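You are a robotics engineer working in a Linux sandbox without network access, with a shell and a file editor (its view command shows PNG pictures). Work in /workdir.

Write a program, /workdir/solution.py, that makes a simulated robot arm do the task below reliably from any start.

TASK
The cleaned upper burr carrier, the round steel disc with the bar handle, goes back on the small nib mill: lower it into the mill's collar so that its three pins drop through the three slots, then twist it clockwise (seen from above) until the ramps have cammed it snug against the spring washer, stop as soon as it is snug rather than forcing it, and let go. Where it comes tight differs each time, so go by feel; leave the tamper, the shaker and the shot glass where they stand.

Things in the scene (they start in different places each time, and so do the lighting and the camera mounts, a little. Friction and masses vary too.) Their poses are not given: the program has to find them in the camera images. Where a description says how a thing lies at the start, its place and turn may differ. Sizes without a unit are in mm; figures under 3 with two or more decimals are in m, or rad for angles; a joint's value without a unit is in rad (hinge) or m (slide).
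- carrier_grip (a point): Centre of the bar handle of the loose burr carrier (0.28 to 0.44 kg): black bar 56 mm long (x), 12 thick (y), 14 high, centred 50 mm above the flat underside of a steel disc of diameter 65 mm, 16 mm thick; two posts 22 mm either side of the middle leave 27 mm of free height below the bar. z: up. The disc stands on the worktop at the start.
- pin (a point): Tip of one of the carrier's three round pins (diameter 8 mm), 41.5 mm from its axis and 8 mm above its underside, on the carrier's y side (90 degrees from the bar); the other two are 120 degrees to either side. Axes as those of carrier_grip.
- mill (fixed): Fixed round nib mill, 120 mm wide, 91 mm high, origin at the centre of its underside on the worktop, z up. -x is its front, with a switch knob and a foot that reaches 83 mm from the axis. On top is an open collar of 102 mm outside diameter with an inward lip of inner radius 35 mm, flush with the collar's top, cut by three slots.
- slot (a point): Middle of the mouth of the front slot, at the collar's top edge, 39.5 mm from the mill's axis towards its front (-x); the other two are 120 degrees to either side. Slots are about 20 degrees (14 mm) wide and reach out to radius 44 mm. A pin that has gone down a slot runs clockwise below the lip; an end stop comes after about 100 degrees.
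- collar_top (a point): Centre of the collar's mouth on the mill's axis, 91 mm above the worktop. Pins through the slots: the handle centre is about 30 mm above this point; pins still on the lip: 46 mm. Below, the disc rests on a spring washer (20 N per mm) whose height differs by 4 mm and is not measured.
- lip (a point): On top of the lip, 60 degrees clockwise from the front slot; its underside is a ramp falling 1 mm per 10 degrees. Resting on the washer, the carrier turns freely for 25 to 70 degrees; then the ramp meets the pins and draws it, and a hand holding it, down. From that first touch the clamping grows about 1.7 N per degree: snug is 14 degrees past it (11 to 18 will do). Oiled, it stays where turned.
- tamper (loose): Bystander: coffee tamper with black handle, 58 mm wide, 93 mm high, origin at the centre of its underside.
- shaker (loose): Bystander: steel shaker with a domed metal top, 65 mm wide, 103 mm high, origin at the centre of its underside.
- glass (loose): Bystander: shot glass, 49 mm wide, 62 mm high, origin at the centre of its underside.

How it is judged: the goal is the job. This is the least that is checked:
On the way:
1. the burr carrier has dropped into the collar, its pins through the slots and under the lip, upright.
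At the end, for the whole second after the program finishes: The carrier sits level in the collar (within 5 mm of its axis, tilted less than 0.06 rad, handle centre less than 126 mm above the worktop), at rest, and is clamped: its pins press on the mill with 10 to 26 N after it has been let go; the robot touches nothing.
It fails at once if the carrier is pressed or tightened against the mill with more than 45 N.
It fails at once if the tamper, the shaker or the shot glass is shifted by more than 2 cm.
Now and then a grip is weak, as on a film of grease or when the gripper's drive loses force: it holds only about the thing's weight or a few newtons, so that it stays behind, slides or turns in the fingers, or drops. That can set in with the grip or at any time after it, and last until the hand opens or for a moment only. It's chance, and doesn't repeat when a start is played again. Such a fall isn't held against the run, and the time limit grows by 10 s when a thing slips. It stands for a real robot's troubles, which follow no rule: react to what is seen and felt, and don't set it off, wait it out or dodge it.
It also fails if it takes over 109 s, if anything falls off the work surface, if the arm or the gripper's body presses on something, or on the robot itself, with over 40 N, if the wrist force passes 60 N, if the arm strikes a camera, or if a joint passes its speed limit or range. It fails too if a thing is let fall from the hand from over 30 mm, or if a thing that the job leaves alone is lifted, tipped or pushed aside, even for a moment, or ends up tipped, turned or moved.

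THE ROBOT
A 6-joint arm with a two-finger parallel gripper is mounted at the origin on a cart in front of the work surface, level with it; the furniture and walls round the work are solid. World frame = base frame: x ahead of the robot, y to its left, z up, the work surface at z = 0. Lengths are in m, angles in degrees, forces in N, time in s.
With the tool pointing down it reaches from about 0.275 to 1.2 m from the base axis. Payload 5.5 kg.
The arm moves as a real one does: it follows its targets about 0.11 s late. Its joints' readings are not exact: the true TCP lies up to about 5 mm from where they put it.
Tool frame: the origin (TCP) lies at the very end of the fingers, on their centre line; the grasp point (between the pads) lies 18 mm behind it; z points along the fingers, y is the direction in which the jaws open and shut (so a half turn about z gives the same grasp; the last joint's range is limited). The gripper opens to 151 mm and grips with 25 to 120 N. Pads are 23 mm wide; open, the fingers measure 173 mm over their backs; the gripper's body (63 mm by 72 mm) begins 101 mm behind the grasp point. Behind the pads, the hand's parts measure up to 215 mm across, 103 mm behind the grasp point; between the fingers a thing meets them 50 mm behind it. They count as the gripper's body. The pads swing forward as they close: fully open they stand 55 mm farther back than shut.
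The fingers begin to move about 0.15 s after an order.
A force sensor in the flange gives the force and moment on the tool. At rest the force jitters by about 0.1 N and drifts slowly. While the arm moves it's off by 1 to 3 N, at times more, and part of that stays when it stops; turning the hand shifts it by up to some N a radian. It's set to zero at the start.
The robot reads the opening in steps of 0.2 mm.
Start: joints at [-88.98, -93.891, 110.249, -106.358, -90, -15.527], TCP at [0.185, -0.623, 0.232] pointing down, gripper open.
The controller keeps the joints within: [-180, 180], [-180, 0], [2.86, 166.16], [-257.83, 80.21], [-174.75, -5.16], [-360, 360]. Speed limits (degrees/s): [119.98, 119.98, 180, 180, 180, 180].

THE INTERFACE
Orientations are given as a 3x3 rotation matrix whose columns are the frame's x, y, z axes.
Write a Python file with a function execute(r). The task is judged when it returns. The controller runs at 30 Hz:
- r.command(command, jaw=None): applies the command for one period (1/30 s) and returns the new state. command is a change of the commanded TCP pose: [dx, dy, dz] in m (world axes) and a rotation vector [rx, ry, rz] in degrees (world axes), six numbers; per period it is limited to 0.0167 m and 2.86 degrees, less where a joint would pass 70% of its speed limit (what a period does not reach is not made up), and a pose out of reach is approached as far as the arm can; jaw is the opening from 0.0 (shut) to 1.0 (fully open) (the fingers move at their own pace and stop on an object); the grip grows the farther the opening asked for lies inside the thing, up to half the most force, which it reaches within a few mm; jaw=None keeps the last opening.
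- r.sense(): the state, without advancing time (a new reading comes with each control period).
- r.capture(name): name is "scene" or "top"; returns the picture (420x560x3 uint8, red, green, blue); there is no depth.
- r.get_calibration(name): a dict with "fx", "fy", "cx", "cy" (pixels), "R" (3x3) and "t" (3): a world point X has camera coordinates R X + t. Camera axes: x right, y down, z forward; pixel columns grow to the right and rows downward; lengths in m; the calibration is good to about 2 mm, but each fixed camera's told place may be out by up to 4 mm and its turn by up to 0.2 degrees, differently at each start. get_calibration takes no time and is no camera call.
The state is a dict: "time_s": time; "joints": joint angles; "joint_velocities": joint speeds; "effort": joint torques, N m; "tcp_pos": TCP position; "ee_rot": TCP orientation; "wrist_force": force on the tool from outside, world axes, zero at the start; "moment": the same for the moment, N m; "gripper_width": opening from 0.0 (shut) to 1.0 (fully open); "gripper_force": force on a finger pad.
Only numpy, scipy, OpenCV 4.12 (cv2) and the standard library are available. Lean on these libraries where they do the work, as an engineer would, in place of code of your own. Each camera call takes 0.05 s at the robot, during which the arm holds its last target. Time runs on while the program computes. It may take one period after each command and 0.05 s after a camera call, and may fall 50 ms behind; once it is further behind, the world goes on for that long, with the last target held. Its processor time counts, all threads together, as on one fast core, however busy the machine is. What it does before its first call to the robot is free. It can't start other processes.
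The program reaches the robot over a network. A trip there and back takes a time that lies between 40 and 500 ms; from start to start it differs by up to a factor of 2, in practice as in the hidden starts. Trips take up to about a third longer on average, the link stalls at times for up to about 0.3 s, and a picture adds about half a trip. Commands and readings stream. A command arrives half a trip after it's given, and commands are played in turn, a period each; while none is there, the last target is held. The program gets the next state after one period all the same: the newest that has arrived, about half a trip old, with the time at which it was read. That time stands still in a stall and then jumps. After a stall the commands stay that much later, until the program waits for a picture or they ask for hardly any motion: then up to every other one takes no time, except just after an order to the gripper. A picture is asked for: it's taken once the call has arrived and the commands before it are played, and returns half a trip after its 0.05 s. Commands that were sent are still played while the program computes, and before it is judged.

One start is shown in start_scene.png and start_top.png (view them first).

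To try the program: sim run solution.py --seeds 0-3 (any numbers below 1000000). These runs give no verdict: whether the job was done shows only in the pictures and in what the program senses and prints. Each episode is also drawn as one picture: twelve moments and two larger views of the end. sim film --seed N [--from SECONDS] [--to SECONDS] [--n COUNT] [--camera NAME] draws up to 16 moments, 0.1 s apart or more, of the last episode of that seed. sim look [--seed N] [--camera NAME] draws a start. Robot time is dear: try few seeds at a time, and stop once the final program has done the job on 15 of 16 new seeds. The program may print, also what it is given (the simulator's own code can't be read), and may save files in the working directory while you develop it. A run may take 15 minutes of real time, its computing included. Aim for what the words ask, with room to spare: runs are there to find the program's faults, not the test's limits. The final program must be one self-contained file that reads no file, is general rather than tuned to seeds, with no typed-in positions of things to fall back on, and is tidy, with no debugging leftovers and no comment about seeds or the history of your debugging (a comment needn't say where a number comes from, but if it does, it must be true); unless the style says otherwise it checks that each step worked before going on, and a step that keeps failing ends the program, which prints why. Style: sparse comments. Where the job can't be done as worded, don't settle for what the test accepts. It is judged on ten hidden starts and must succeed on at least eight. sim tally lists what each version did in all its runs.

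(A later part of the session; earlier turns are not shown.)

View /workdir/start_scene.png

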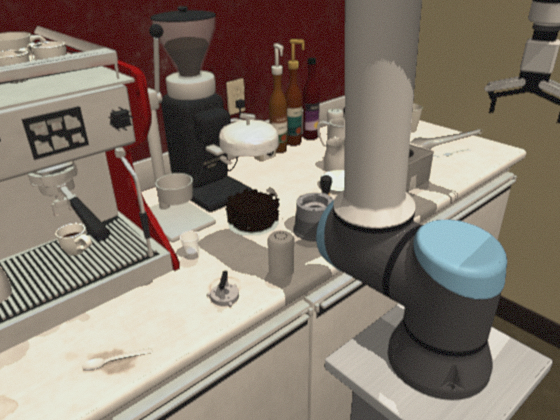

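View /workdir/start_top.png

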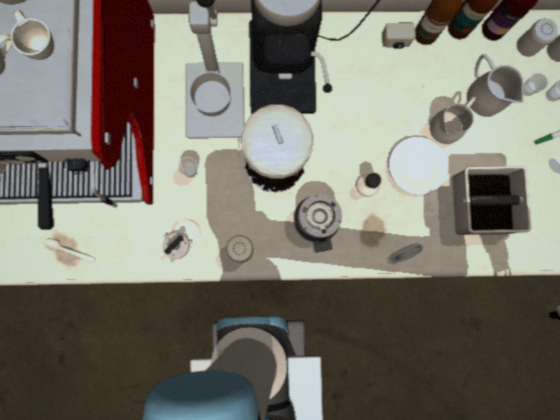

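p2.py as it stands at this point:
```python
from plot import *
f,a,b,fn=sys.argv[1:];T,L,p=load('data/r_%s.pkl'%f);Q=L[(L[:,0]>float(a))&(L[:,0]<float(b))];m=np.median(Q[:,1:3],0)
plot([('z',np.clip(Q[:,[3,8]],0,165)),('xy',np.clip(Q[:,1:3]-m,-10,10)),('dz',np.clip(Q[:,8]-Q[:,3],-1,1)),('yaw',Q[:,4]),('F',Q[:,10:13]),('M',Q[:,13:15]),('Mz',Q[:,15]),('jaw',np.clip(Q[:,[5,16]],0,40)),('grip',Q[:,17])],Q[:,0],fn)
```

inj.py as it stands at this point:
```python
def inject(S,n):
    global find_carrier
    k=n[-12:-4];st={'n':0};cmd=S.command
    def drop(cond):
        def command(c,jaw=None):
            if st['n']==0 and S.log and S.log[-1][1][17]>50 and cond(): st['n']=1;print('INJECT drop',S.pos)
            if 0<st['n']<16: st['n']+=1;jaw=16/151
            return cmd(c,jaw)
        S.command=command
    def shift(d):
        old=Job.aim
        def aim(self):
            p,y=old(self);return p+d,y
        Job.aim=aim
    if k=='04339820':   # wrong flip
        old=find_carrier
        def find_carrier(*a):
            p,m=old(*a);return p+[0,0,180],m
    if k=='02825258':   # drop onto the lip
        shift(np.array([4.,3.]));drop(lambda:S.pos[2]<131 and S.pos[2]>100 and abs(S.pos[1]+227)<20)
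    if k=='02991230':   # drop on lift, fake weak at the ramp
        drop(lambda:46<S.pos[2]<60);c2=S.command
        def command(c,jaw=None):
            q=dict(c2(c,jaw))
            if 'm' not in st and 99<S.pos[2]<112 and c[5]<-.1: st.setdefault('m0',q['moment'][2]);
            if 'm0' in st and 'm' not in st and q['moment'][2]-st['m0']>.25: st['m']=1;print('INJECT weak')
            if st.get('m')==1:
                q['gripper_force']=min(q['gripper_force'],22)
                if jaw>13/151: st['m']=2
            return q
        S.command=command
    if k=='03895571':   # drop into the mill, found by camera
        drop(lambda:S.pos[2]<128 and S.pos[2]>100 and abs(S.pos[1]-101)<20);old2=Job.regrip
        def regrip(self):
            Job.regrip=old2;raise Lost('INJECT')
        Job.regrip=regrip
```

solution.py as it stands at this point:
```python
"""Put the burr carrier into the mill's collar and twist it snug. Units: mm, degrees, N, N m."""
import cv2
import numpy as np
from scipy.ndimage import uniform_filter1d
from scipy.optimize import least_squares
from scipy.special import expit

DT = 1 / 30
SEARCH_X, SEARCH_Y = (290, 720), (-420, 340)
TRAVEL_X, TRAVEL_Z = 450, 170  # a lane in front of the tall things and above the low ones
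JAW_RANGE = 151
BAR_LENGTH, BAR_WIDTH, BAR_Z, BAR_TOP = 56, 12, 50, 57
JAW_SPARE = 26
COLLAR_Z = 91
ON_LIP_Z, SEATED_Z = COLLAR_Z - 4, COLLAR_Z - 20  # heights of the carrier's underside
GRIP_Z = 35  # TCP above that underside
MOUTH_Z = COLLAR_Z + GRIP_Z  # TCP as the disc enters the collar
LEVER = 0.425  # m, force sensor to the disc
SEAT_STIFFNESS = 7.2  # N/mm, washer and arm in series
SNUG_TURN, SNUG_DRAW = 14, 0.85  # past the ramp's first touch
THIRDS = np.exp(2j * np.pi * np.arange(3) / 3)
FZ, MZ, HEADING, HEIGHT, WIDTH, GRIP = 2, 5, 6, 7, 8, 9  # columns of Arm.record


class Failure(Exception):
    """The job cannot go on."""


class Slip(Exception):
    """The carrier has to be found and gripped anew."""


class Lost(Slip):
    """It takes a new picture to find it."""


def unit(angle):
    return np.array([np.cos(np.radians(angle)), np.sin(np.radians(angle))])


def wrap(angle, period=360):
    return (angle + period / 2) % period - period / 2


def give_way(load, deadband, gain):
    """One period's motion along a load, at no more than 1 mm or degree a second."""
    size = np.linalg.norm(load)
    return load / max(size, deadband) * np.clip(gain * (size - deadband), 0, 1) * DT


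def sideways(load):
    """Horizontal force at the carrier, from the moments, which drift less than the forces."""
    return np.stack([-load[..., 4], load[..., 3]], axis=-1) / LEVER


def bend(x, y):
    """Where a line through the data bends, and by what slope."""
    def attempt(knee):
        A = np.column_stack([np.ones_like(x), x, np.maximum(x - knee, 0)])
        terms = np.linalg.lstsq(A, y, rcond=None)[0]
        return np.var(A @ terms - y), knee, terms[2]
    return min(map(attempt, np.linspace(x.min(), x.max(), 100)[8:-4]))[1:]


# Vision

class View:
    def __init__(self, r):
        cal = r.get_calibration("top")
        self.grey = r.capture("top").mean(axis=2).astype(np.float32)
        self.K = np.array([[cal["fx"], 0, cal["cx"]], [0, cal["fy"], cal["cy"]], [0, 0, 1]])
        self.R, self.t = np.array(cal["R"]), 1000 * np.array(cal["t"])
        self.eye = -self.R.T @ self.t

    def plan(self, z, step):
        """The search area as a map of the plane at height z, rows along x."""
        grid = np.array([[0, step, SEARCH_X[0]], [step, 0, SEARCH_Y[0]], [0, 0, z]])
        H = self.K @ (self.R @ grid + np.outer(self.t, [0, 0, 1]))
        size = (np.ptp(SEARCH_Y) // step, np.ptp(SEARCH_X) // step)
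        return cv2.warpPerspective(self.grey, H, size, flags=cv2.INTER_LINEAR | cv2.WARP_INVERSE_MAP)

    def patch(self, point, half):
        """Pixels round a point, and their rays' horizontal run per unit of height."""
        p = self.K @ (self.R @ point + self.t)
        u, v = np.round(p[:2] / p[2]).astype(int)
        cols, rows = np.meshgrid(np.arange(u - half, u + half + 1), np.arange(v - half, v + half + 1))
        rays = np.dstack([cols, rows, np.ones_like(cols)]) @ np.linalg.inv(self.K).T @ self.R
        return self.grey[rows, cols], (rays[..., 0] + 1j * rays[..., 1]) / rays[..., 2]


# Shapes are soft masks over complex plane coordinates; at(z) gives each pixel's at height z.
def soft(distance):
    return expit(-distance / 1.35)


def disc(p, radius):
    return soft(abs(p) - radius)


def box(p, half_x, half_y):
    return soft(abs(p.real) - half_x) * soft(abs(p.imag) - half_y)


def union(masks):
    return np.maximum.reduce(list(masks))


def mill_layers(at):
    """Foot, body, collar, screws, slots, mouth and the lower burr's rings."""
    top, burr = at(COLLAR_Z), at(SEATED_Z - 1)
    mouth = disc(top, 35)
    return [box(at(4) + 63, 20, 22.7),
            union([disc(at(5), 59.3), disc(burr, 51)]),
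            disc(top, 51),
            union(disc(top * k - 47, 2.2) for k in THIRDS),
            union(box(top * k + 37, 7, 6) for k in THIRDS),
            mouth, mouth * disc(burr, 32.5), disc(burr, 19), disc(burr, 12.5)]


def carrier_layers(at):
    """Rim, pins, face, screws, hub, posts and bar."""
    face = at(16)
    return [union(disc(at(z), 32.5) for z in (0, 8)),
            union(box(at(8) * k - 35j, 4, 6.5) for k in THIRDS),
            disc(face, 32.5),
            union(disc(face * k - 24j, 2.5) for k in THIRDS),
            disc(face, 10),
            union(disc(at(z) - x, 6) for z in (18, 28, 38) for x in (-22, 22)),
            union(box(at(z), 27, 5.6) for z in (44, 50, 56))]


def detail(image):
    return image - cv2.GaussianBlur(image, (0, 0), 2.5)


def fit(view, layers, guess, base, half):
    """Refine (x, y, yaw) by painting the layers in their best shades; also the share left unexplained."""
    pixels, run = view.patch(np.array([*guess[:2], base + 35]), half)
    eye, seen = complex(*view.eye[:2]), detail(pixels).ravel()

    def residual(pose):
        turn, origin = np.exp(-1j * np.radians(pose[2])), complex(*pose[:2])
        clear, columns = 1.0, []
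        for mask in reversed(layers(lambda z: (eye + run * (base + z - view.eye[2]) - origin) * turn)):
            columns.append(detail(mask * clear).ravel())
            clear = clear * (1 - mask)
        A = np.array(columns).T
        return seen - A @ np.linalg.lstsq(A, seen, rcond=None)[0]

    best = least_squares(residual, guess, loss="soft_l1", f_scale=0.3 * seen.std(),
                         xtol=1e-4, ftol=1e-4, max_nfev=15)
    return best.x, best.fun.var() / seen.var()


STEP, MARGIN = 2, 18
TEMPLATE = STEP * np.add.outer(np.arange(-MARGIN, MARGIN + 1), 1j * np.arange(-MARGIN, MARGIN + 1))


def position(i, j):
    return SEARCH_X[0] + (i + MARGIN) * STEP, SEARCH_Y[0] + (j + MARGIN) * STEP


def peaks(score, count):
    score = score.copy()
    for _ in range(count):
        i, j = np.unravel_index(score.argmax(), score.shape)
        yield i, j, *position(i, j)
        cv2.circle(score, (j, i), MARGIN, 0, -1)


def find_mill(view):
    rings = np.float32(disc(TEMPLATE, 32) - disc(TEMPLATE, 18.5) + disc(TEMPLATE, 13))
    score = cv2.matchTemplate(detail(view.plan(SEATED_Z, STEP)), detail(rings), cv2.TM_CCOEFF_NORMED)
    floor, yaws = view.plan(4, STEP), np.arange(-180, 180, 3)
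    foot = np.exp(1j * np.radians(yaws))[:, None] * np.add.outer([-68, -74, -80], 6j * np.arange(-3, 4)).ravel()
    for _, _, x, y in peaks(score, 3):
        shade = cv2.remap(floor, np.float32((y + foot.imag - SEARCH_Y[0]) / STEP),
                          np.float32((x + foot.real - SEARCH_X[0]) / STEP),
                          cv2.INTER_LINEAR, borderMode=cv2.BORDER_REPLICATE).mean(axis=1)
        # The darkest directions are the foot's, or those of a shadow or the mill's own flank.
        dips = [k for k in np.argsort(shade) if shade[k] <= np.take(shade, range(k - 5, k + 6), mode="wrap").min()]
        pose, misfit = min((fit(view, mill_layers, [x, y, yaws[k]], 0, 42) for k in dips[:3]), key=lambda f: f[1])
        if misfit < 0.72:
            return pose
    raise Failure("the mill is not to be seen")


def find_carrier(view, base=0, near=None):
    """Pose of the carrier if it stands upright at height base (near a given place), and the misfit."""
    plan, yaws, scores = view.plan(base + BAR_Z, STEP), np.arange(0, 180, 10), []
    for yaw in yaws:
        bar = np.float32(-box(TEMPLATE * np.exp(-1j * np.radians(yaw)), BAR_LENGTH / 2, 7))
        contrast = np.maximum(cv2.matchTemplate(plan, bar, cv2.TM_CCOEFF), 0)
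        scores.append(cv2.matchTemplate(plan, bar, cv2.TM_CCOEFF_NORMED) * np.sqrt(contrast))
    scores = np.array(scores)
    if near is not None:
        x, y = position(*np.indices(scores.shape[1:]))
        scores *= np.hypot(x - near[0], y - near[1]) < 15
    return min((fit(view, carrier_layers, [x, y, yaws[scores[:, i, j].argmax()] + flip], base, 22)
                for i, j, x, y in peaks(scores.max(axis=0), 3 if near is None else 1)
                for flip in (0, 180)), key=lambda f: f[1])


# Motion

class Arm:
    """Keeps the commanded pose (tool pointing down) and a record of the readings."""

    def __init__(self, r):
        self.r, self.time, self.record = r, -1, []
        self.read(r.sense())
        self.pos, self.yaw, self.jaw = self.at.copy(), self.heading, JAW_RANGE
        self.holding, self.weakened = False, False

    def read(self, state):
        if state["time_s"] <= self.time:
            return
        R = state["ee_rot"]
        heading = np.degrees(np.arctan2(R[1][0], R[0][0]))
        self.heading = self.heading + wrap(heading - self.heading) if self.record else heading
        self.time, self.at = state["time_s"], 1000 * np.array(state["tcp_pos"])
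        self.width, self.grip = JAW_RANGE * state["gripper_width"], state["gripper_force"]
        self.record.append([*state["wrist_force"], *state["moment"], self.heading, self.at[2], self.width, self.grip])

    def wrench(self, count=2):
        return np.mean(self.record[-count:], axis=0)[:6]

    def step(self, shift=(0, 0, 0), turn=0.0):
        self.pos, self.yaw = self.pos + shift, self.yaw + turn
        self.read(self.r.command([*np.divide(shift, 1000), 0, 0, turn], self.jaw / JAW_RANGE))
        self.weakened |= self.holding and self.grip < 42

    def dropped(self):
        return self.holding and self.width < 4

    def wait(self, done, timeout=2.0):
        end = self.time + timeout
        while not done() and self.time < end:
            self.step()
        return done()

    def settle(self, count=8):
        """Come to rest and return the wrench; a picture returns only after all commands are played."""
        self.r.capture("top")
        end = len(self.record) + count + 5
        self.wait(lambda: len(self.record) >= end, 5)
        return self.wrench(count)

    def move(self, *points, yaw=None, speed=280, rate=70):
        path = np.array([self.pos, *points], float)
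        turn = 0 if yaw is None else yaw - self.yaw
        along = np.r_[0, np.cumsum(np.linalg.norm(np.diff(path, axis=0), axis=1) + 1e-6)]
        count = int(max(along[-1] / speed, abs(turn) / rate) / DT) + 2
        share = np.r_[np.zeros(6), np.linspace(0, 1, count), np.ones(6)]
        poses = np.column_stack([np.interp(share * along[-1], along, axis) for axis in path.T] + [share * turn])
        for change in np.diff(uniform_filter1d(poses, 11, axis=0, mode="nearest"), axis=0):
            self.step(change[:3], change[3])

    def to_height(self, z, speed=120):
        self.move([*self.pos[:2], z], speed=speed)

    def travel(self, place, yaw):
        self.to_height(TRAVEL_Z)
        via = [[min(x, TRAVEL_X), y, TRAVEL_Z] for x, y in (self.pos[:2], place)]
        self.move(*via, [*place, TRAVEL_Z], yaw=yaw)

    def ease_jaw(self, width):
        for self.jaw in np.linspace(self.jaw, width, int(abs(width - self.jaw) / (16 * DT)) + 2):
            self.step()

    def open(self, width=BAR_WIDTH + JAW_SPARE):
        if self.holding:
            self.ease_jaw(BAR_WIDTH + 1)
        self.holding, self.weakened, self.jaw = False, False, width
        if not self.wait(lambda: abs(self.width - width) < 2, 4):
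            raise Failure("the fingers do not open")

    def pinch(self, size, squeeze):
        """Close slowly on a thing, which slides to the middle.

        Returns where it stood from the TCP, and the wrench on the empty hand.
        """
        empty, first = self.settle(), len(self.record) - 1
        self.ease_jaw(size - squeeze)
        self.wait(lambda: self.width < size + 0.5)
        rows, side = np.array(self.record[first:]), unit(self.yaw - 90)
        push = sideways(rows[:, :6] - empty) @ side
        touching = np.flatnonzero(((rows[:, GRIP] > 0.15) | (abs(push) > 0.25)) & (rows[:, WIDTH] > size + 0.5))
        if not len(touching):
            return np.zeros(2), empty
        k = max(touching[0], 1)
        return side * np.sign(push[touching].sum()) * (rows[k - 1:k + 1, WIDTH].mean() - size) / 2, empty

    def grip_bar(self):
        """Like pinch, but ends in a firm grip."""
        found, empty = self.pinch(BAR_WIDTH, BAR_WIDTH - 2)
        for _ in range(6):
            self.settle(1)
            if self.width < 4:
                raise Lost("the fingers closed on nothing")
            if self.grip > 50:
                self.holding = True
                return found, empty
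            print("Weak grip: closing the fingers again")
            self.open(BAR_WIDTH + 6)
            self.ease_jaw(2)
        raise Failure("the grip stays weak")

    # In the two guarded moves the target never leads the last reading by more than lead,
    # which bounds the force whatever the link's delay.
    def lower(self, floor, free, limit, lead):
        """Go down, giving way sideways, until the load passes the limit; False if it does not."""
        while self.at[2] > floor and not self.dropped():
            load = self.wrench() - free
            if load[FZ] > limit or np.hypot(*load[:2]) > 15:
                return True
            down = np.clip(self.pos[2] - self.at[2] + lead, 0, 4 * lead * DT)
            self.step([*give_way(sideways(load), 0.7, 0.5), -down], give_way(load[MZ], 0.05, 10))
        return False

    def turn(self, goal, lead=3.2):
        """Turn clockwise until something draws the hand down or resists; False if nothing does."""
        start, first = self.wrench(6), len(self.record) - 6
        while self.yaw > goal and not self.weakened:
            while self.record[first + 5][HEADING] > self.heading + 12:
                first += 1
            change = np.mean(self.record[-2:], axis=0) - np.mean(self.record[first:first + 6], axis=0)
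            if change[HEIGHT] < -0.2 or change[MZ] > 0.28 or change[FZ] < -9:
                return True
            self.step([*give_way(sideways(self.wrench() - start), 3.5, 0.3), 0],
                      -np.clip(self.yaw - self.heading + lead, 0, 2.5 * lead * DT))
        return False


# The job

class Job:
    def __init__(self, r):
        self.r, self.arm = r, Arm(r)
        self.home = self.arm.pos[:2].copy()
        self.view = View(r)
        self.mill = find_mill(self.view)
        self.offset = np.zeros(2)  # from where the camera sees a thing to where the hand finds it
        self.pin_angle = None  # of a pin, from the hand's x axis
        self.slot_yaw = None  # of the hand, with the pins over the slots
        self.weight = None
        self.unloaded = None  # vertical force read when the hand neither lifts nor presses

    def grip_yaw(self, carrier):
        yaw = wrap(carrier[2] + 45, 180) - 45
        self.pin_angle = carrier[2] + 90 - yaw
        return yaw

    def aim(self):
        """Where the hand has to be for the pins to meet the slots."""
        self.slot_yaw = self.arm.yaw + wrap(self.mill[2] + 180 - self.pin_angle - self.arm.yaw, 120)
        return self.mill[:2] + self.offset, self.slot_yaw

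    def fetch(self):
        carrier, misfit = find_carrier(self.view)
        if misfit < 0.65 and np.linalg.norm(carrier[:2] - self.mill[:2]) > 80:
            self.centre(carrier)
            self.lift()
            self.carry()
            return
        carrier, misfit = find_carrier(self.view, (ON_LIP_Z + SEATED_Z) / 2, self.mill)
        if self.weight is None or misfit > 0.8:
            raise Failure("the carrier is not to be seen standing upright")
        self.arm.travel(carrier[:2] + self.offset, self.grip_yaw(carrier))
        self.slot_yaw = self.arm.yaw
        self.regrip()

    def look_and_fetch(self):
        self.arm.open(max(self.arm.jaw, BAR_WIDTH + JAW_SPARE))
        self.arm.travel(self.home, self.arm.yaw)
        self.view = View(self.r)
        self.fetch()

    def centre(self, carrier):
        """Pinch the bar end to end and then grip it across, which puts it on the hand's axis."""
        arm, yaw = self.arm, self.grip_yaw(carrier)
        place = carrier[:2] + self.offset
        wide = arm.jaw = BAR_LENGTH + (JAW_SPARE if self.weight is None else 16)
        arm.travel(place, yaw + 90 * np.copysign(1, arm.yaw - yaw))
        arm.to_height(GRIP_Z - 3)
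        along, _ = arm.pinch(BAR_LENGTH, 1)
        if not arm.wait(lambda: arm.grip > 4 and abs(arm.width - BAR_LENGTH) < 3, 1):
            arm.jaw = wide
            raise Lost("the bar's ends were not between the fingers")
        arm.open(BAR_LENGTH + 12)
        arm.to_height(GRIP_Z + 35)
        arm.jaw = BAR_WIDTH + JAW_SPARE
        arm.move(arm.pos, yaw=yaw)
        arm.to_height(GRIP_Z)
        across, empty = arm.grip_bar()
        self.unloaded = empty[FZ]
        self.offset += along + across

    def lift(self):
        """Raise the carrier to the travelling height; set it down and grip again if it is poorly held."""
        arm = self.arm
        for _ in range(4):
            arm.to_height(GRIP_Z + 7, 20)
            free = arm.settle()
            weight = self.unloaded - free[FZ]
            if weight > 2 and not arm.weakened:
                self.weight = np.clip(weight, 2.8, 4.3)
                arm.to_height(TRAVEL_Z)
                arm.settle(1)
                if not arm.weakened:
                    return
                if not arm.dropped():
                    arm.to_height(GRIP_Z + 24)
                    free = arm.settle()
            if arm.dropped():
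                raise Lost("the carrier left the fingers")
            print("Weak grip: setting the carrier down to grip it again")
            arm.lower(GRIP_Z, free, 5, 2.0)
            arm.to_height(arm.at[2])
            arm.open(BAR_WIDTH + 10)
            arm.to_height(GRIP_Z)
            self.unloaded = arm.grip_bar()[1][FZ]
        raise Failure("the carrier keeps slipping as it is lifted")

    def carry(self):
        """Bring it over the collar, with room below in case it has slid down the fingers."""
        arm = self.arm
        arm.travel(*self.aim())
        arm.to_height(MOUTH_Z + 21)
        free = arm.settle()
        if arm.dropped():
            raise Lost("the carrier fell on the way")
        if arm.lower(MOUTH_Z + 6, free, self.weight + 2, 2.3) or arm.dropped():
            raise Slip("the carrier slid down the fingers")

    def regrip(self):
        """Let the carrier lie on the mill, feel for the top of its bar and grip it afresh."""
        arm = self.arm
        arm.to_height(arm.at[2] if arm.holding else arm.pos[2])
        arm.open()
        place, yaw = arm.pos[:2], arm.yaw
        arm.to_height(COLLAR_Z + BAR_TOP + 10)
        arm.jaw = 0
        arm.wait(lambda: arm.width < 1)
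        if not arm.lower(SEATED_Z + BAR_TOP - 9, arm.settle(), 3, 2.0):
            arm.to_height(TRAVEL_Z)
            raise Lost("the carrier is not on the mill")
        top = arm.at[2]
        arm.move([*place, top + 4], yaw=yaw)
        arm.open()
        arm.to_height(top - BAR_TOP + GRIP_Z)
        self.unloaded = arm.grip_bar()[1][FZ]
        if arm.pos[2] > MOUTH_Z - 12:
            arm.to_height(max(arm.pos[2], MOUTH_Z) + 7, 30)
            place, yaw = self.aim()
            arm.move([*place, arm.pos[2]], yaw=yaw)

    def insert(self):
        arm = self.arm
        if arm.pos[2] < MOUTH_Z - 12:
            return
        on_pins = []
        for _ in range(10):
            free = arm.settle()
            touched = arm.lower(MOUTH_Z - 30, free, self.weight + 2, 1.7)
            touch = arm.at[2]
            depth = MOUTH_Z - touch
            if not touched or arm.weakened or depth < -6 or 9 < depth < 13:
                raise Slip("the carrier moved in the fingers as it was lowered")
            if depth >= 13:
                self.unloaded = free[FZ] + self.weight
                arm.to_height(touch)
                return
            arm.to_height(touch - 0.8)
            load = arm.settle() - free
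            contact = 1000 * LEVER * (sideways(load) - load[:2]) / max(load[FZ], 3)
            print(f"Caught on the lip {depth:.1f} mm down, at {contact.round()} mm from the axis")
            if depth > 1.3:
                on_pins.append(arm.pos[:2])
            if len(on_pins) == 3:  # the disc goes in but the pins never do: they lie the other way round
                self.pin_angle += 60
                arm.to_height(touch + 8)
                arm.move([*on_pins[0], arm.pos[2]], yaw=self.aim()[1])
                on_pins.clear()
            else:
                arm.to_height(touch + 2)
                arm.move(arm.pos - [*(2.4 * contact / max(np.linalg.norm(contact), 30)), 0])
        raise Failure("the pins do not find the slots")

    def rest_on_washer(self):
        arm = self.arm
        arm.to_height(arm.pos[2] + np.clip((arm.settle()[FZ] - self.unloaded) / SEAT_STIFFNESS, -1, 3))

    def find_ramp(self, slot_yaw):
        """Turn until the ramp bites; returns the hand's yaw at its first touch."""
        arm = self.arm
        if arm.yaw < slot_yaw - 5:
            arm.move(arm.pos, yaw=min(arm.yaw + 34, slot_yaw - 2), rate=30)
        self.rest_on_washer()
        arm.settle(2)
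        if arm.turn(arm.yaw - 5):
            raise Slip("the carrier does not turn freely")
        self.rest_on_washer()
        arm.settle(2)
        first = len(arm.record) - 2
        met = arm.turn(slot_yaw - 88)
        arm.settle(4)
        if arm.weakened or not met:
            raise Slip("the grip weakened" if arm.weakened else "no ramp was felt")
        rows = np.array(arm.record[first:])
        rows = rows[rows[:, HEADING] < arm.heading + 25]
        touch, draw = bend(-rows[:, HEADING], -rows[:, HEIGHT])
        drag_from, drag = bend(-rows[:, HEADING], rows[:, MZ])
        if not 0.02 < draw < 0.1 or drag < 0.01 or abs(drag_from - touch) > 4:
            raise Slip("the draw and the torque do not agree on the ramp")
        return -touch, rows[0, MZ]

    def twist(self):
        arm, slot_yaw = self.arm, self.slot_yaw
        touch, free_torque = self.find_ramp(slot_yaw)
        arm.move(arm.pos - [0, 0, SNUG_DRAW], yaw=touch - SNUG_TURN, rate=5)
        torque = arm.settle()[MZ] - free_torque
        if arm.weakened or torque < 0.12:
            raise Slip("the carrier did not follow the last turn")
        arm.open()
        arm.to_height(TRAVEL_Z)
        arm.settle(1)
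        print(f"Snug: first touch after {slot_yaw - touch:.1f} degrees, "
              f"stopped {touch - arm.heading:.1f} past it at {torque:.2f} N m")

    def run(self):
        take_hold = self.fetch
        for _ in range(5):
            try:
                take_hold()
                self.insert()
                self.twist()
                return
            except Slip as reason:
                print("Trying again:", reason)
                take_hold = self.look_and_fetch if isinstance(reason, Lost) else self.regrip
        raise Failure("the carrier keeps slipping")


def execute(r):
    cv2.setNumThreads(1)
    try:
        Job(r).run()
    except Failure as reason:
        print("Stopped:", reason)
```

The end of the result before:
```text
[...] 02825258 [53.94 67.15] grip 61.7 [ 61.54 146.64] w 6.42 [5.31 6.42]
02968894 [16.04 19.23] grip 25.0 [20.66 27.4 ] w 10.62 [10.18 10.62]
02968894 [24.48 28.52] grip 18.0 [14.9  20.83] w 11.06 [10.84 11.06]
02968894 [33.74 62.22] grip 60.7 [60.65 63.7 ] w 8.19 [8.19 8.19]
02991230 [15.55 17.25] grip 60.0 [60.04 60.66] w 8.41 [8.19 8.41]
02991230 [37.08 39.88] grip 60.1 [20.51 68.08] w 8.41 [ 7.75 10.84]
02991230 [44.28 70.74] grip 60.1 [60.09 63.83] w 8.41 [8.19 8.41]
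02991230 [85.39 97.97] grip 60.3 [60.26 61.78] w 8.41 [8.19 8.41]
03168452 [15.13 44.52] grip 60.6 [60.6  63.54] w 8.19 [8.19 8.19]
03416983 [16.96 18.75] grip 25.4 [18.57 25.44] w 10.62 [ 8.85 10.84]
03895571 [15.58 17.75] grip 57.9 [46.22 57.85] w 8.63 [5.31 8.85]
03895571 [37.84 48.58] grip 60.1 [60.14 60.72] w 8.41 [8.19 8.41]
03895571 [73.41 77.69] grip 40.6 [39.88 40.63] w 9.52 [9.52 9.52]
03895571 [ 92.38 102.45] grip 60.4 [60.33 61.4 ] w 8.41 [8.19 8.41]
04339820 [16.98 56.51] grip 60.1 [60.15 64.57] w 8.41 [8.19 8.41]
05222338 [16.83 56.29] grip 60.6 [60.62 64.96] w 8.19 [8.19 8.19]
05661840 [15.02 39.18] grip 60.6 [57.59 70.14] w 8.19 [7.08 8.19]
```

```bash
cd /workdir; python3 p2.py 05661840 14 42 b.png
```

View /workdir/b.png

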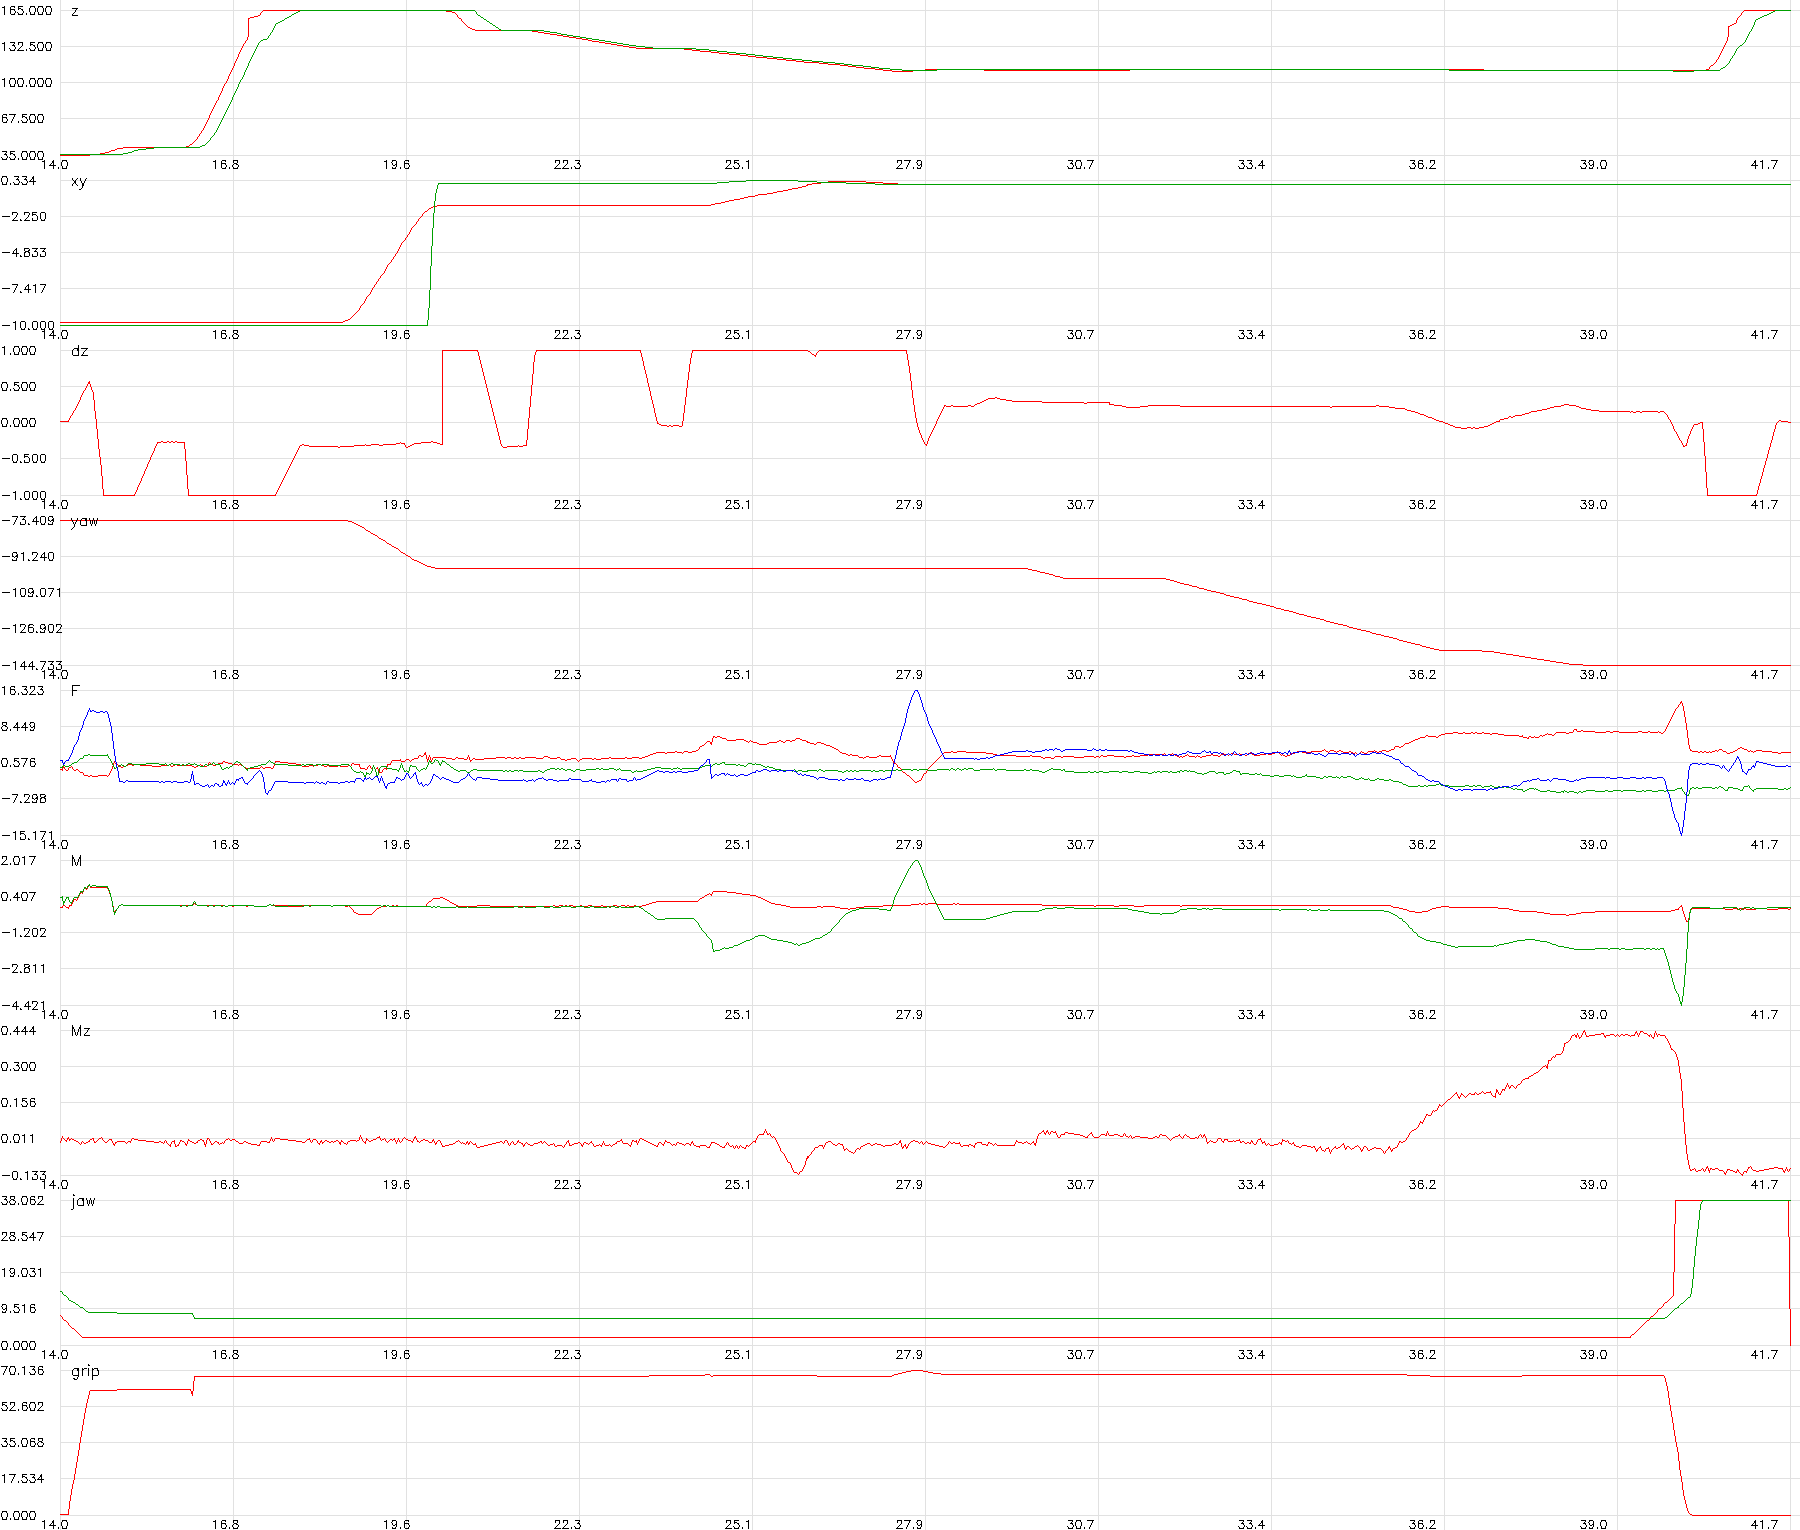

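```bash
cd /workdir; python3 - <<'E'
s=open('solution.py').read()
def rep(a,b):
    global s
    assert s.count(a)==1,a
    s=s.replace(a,b)
rep('''class Slip(Exception):
    """The carrier has to be found and gripped anew."""


class Lost(Slip):
    """It takes a new picture to find it."""
''','''class Slip(Exception):
    """The carrier is on the mill and has to be gripped anew."""


class Lost(Exception):
    """It takes a new picture to find the carrier."""
''')
rep("JAW_SPARE = 26\n","JAW_SPARE = 26\nFIRM_GRIP = 58  # pad force; a sound grip reads 60 or more\n")
rep('''        self.weakened |= self.holding and self.grip < 42
''','''        if self.holding:  # the opening changes as the bar slides along the pads
            self.weakened |= self.grip < FIRM_GRIP or abs(self.width - self.held_width) > 0.6
''')
rep("self.holding, self.weakened = False, False\n\n    def read","self.holding, self.weakened, self.held_width = False, False, 0\n\n    def read")
rep('''            if self.grip > 50:
                self.holding = True
''','''            if self.grip > FIRM_GRIP:
                self.holding, self.held_width = True, self.width
''')
rep('''            self.settle(1)
            if self.width < 4:''','''            self.settle(4)
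            if self.width < 4:''')
rep("def turn(self, goal, lead=3.2):","def turn(self, goal, free, lead=3.2):")
rep("start, first = self.wrench(6), len(self.record) - 6","first = len(self.record) - 6")
rep("sideways(self.wrench() - start), 3.5, 0.3)","sideways(self.wrench() - free), 3, 0.4)")
s=s[:s.index("# The job")]+'''# The job

class Job:
    def __init__(self, r):
        self.r, self.arm = r, Arm(r)
        self.home = self.arm.pos[:2].copy()
        self.view = View(r)
        self.mill = find_mill(self.view)
        self.offset = np.zeros(2)  # from where the camera sees a thing to where the hand finds it
        self.pin_angle = None  # of a pin, from the hand's x axis
        self.slot_yaw = None  # of the hand, with the pins over the slots
        self.weight = None
        self.unloaded = None  # wrench read when the hand neither lifts nor pushes

    def aim(self):
        """Where the hand has to be for the pins to meet the slots."""
        self.slot_yaw = self.arm.yaw + wrap(self.mill[2] + 180 - self.pin_angle - self.arm.yaw, 120)
        return self.mill[:2] + self.offset, self.slot_yaw

    def fetch(self):
        carrier, misfit = find_carrier(self.view)
        if misfit < 0.65 and np.linalg.norm(carrier[:2] - self.mill[:2]) > 80:
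            self.grip_on_worktop(carrier)
            self.lift()
            self.carry()
            return
        carrier, misfit = find_carrier(self.view, (ON_LIP_Z + SEATED_Z) / 2, self.mill)
        if self.slot_yaw is None or misfit > 0.8:
            raise Failure("the carrier is not to be seen standing upright")
        self.arm.travel(self.mill[:2] + self.offset, self.arm.yaw + wrap(carrier[2] - self.arm.yaw, 180))
        self.straighten()
        self.grip_on_mill()

    def look_and_fetch(self):
        self.arm.open(max(self.arm.jaw, BAR_WIDTH + JAW_SPARE))
        self.arm.travel(self.home, self.arm.yaw)
        self.view = View(self.r)
        self.fetch()

    def grip_on_worktop(self, carrier):
        """Pinch the bar end to end and then grip it across, which puts it on the hand's axis."""
        arm = self.arm
        yaw = wrap(carrier[2] + 45, 180) - 45
        self.pin_angle = carrier[2] + 90 - yaw
        wide = arm.jaw = BAR_LENGTH + (16 if self.offset.any() else JAW_SPARE)
        arm.travel(carrier[:2] + self.offset, yaw + np.copysign(90, arm.yaw - yaw))
        arm.to_height(GRIP_Z - 3)
        along, _ = arm.pinch(BAR_LENGTH, 1)
        if not arm.wait(lambda: arm.grip > 4 and abs(arm.width - BAR_LENGTH) < 3, 1):
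            arm.jaw = wide
            raise Lost("the bar's ends were not between the fingers")
        arm.open(BAR_LENGTH + 12)
        arm.to_height(GRIP_Z + 35)
        arm.jaw = BAR_WIDTH + JAW_SPARE
        arm.move(arm.pos, yaw=yaw)
        arm.to_height(GRIP_Z)
        across, self.unloaded = arm.grip_bar()
        self.offset += along + across

    def lift(self):
        """Raise the carrier to the travelling height; set it down and grip again if it is poorly held."""
        arm = self.arm
        for _ in range(5):
            arm.to_height(GRIP_Z + 7, 20)
            free = arm.settle()
            weight = self.unloaded[FZ] - free[FZ]
            if weight > 2 and not arm.weakened:
                self.weight = np.clip(weight, 2.8, 4.3)
                arm.to_height(TRAVEL_Z)
                arm.settle(1)
                if not arm.weakened:
                    return
                if not arm.dropped():
                    arm.to_height(GRIP_Z + 24)
                    free = arm.settle()
            if arm.dropped():
                raise Lost("the carrier left the fingers")
            print("Weak grip: setting the carrier down to grip it again")
            arm.lower(GRIP_Z, free, 4.5, 1.8)
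            arm.to_height(arm.at[2])
            arm.open(BAR_WIDTH + 10)
            arm.to_height(GRIP_Z)
            _, self.unloaded = arm.grip_bar()
        raise Failure("the carrier keeps slipping as it is lifted")

    def carry(self):
        """Bring it over the collar, feeling the way down in case it has slid along the fingers."""
        arm = self.arm
        arm.travel(*self.aim())
        arm.to_height(MOUTH_Z + 21)
        free = arm.settle()
        if arm.dropped():
            raise Lost("the carrier fell on the way")
        if arm.lower(MOUTH_Z + 6, free, self.weight + 2, 2.0) or arm.dropped():
            raise Slip("the carrier slid down the fingers")

    def straighten(self):
        """Nudge the handle over the mill's axis both ways, since a fallen carrier lies askew."""
        arm, yaw = self.arm, self.arm.yaw
        for size, turn in ((BAR_WIDTH, 0), (BAR_LENGTH, 90)):
            arm.to_height(TRAVEL_Z)
            arm.jaw = size + 38
            arm.move(arm.pos, yaw=yaw + turn)
            arm.to_height(MOUTH_Z - 7 - turn / 18)
            free = arm.settle()
            while arm.jaw > size + 2 and np.linalg.norm(arm.wrench()[:3] - free[:3]) < 10:
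                arm.jaw -= 18 * DT
                arm.step()
            arm.settle(1)
            arm.open(size + JAW_SPARE)
        arm.to_height(TRAVEL_Z)
        arm.jaw = 0
        arm.move(arm.pos, yaw=yaw)

    def grip_on_mill(self):
        """Feel for the top of the bar and grip it; lift the carrier clear unless it is seated."""
        arm = self.arm
        place, yaw = arm.pos[:2], arm.yaw
        arm.to_height(COLLAR_Z + BAR_TOP + 9)
        arm.jaw = 0
        arm.wait(lambda: arm.width < 1)
        if not arm.lower(SEATED_Z + BAR_TOP - 9, arm.settle(), 3, 2.0):
            arm.to_height(TRAVEL_Z)
            raise Lost("the handle is not over the mill's axis")
        top = arm.at[2]
        arm.move([*place, top + 4], yaw=yaw)
        arm.open()
        arm.to_height(top - BAR_TOP + GRIP_Z)
        _, self.unloaded = arm.grip_bar()
        if arm.pos[2] > MOUTH_Z - 13:
            arm.to_height(MOUTH_Z + 12, 20)
            if np.linalg.norm(sideways(arm.settle() - self.unloaded)) > 2:
                raise Failure("the carrier is wedged in the collar")
            place, yaw = self.aim()
            arm.move([*place, arm.pos[2]], yaw=yaw)

    def regrip(self):
        arm, fell = self.arm, self.arm.dropped()
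        arm.to_height(arm.at[2])
        arm.open()
        if fell:
            self.straighten()
        self.grip_on_mill()

    def insert(self):
        """Lower the carrier onto the washer, moving away from wherever it catches on the lip."""
        arm, on_pins = self.arm, []
        if arm.pos[2] <= MOUTH_Z - 13:
            return
        for _ in range(10):
            free = arm.settle()
            touched = arm.lower(MOUTH_Z - 30, free, self.weight + 2, 1.6)
            touch = arm.at[2]
            depth = MOUTH_Z - touch
            if not touched or arm.dropped() or (arm.weakened and depth > 7):
                raise Slip("the carrier moved in the fingers as it was lowered")
            if depth >= 13:
                self.unloaded = free + self.weight * np.eye(6)[FZ]
                arm.to_height(touch)
                return
            arm.to_height(touch - 0.8)
            load = arm.settle() - free
            contact = 1000 * LEVER * (sideways(load) - load[:2]) / max(load[FZ], 3)
            print(f"Caught on the lip {depth:.1f} mm down, at {contact.round()} mm from the axis")
            if 1.3 < depth < 7 and np.linalg.norm(contact) < 26:
                on_pins.append(arm.pos[:2])
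            if len(on_pins) == 3:  # the disc goes in but the pins never do: they lie the other way round
                self.pin_angle += 60
                arm.to_height(touch + 14)
                arm.move([*on_pins[0], arm.pos[2]], yaw=self.aim()[1])
                on_pins.clear()
            else:
                arm.to_height(touch + 2)
                arm.move(arm.pos - [*(2.4 * contact / max(np.linalg.norm(contact), 30)), 0])
        raise Failure("the pins do not find the slots")

    def rest_on_washer(self):
        arm = self.arm
        load = arm.settle()[FZ] - self.unloaded[FZ]
        arm.to_height(arm.pos[2] + np.clip(load / SEAT_STIFFNESS, -1, 3))
        arm.settle(2)

    def find_ramp(self):
        """Turn until the ramp bites; the hand's yaw and the torque at its first touch, or None if unclear."""
        arm = self.arm
        if arm.yaw < self.slot_yaw - 12:
            arm.move(arm.pos, yaw=min(arm.yaw + 32, self.slot_yaw - 2), rate=30)
        self.rest_on_washer()
        if arm.turn(arm.yaw - 5, self.unloaded) or arm.weakened:
            return None
        self.rest_on_washer()
        first = len(arm.record) - 2
        met = arm.turn(self.slot_yaw - 88, self.unloaded)
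        torque = arm.settle(4)[MZ]
        if arm.weakened:
            return None
        if not met:
            raise Failure("the carrier turns without meeting the ramps")
        rows = np.array(arm.record[first:])
        rows = rows[rows[:, HEADING] < arm.heading + 22]
        knee, draw = bend(-rows[:, HEADING], -rows[:, HEIGHT])
        touch = -knee
        free_torque = rows[rows[:, HEADING] >= touch, MZ][-10:].mean()
        if 0.022 < draw < 0.1 and 2.5 < touch - arm.heading < 12 and torque > free_torque + 0.06:
            return touch, free_torque
        return None

    def let_go(self, width):
        """Press a little first, because the pads draw back as they open."""
        self.arm.to_height(self.arm.pos[2] - 0.6)
        self.arm.open(width)

    def twist(self):
        arm = self.arm
        seat = arm.pos[2]
        for _ in range(5):
            ramp = self.find_ramp()
            if ramp:
                touch, free_torque = ramp
                arm.move(arm.pos - [0, 0, SNUG_DRAW], yaw=touch - SNUG_TURN, rate=5)
                torque = arm.settle()[MZ] - free_torque
                if torque > 0.12 and not arm.weakened:
                    print(f"Snug: first touch after {self.slot_yaw - touch:.1f} degrees, "
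                          f"stopped {touch - arm.heading:.1f} past it at {torque:.2f} N m")
                    return
            print("Weak grip" if arm.weakened else "Unclear ramp", "in the twist: gripping again")
            self.let_go(BAR_WIDTH + 10)
            arm.to_height(seat)
            _, self.unloaded = arm.grip_bar()
        raise Failure("the ramps cannot be felt clearly")

    def run(self):
        take_hold = self.fetch
        for _ in range(5):
            try:
                take_hold()
                self.insert()
                self.twist()
            except (Slip, Lost) as reason:
                print("Trying again:", reason)
                take_hold = self.look_and_fetch if isinstance(reason, Lost) else self.regrip
            else:
                self.let_go(BAR_WIDTH + JAW_SPARE)
                self.arm.to_height(TRAVEL_Z)
                self.arm.settle(1)
                return
        raise Failure("the carrier keeps slipping")


def execute(r):
    cv2.setNumThreads(1)
    try:
        Job(r).run()
    except Failure as reason:
        print("Stopped:", reason)
'''
rep("for size, turn in ((BAR_WIDTH, 0), (BAR_LENGTH, 90)):","for size, turn, depth in ((BAR_WIDTH, 0, 7), (BAR_LENGTH, 90, 12)):")
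rep("MOUTH_Z - 7 - turn / 18","MOUTH_Z - depth")
open('solution.py','w').write(s)
s=open('inj.py').read()
s=s.replace("if 0<st['n']<16: st['n']+=1;jaw=16/151","""if st['n']==1:
                jaw=30/151
                if S.log[-1][1][16]>25: st['n']=2
            q=cmd(c,jaw if st['n']!=2 or jaw>20/151 else 30/151)
            if st['n']==2:
                if jaw>20/151: st['n']=3
                else: q=dict(q);q['gripper_width']=2/151
            return q""").replace("            return cmd(c,jaw)\n","")
s=s.replace("drop(lambda:46<S.pos[2]<60);c2","c2").replace("shift(np.array([4.,3.]))","shift(np.array([3.,2.]))")
open('inj.py','w').write(s)
E
cat solution.py harness.py inj.py > x.py; sim run x.py --seeds 3,4,11
```

```text
seed 3: ran (70.09 s, 0.42 s of it while the program computed)
  peaks (forces smoothed over 0.04 s; joint_speed as a share of its limit): {'wrist_N': 23.83, 'joint_speed': 0.38}
  printed:
    INJECT drop [ 471.45795498 -224.84119263  130.83376628]
    Caught on the lip -4.2 mm down, at [25. -6.] mm from the axis
    Caught on the lip -5.1 mm down, at [22. -1.] mm from the axis
    Caught on the lip -4.9 mm down, at [21. 16.] mm from the axis
    Trying again: the carrier moved in the fingers as it was lowered
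    Snug: first touch after 46.8 degrees, stopped 14.0 past it at 0.46 N m
    END 68.6417 /workdir/data/r_02825258.pkl
seed 4: ran (66.39 s, 0.47 s of it while the program computed)
  peaks (forces smoothed over 0.04 s; joint_speed as a share of its limit): {'wrist_N': 15.98, 'joint_speed': 0.46}
  printed:
    Weak grip: closing the fingers again
    INJECT weak
    Weak grip in the twist: gripping again
    Snug: first touch after 49.5 degrees, stopped 14.0 past it at 0.53 N m
    END 64.9 /workdir/data/r_02991230.pkl
seed 11: ran (62.7 s, 0.34 s of it while the program computed)
  peaks (forces smoothed over 0.04 s; joint_speed as a share of its limit): {'wrist_N': 21.26, 'joint_speed': 0.38}
  printed:
    INJECT drop [521.31947066  97.30266975 127.93082416]
    Caught on the lip 1.6 mm down, at [11. -3.] mm from the axis
    Caught on the lip 0.8 mm down, at [-10.   3.] mm from the axis
    Caught on the lip 0.8 mm down, at [ 3. -7.] mm from the axis
    Caught on the lip 0.8 mm down, at [ 7. -2.] mm from the axis
    Caught on the lip 0.8 mm down, at [-3.  7.] mm from the axis
    Caught on the lip 0.8 mm down, at [11.  9.] mm from the axis
    Caught on the lip 0.8 mm down, at [  0. -11.] mm from the axis
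    Caught on the lip 0.8 mm down, at [-7. -3.] mm from the axis
    Caught on the lip 0.8 mm down, at [6. 1.] mm from the axis
    Caught on the lip 0.8 mm down, at [ 7. 14.] mm from the axis
    Stopped: the pins do not find the slots
    END 61.1917 /workdir/data/r_03895571.pkl
seed 3 drawn, picture: /workdir/pics/film_35_3.png
seed 4 drawn, picture: /workdir/pics/film_35_4.png
seed 11 drawn, picture: /workdir/pics/film_35_11.png
3 run
```

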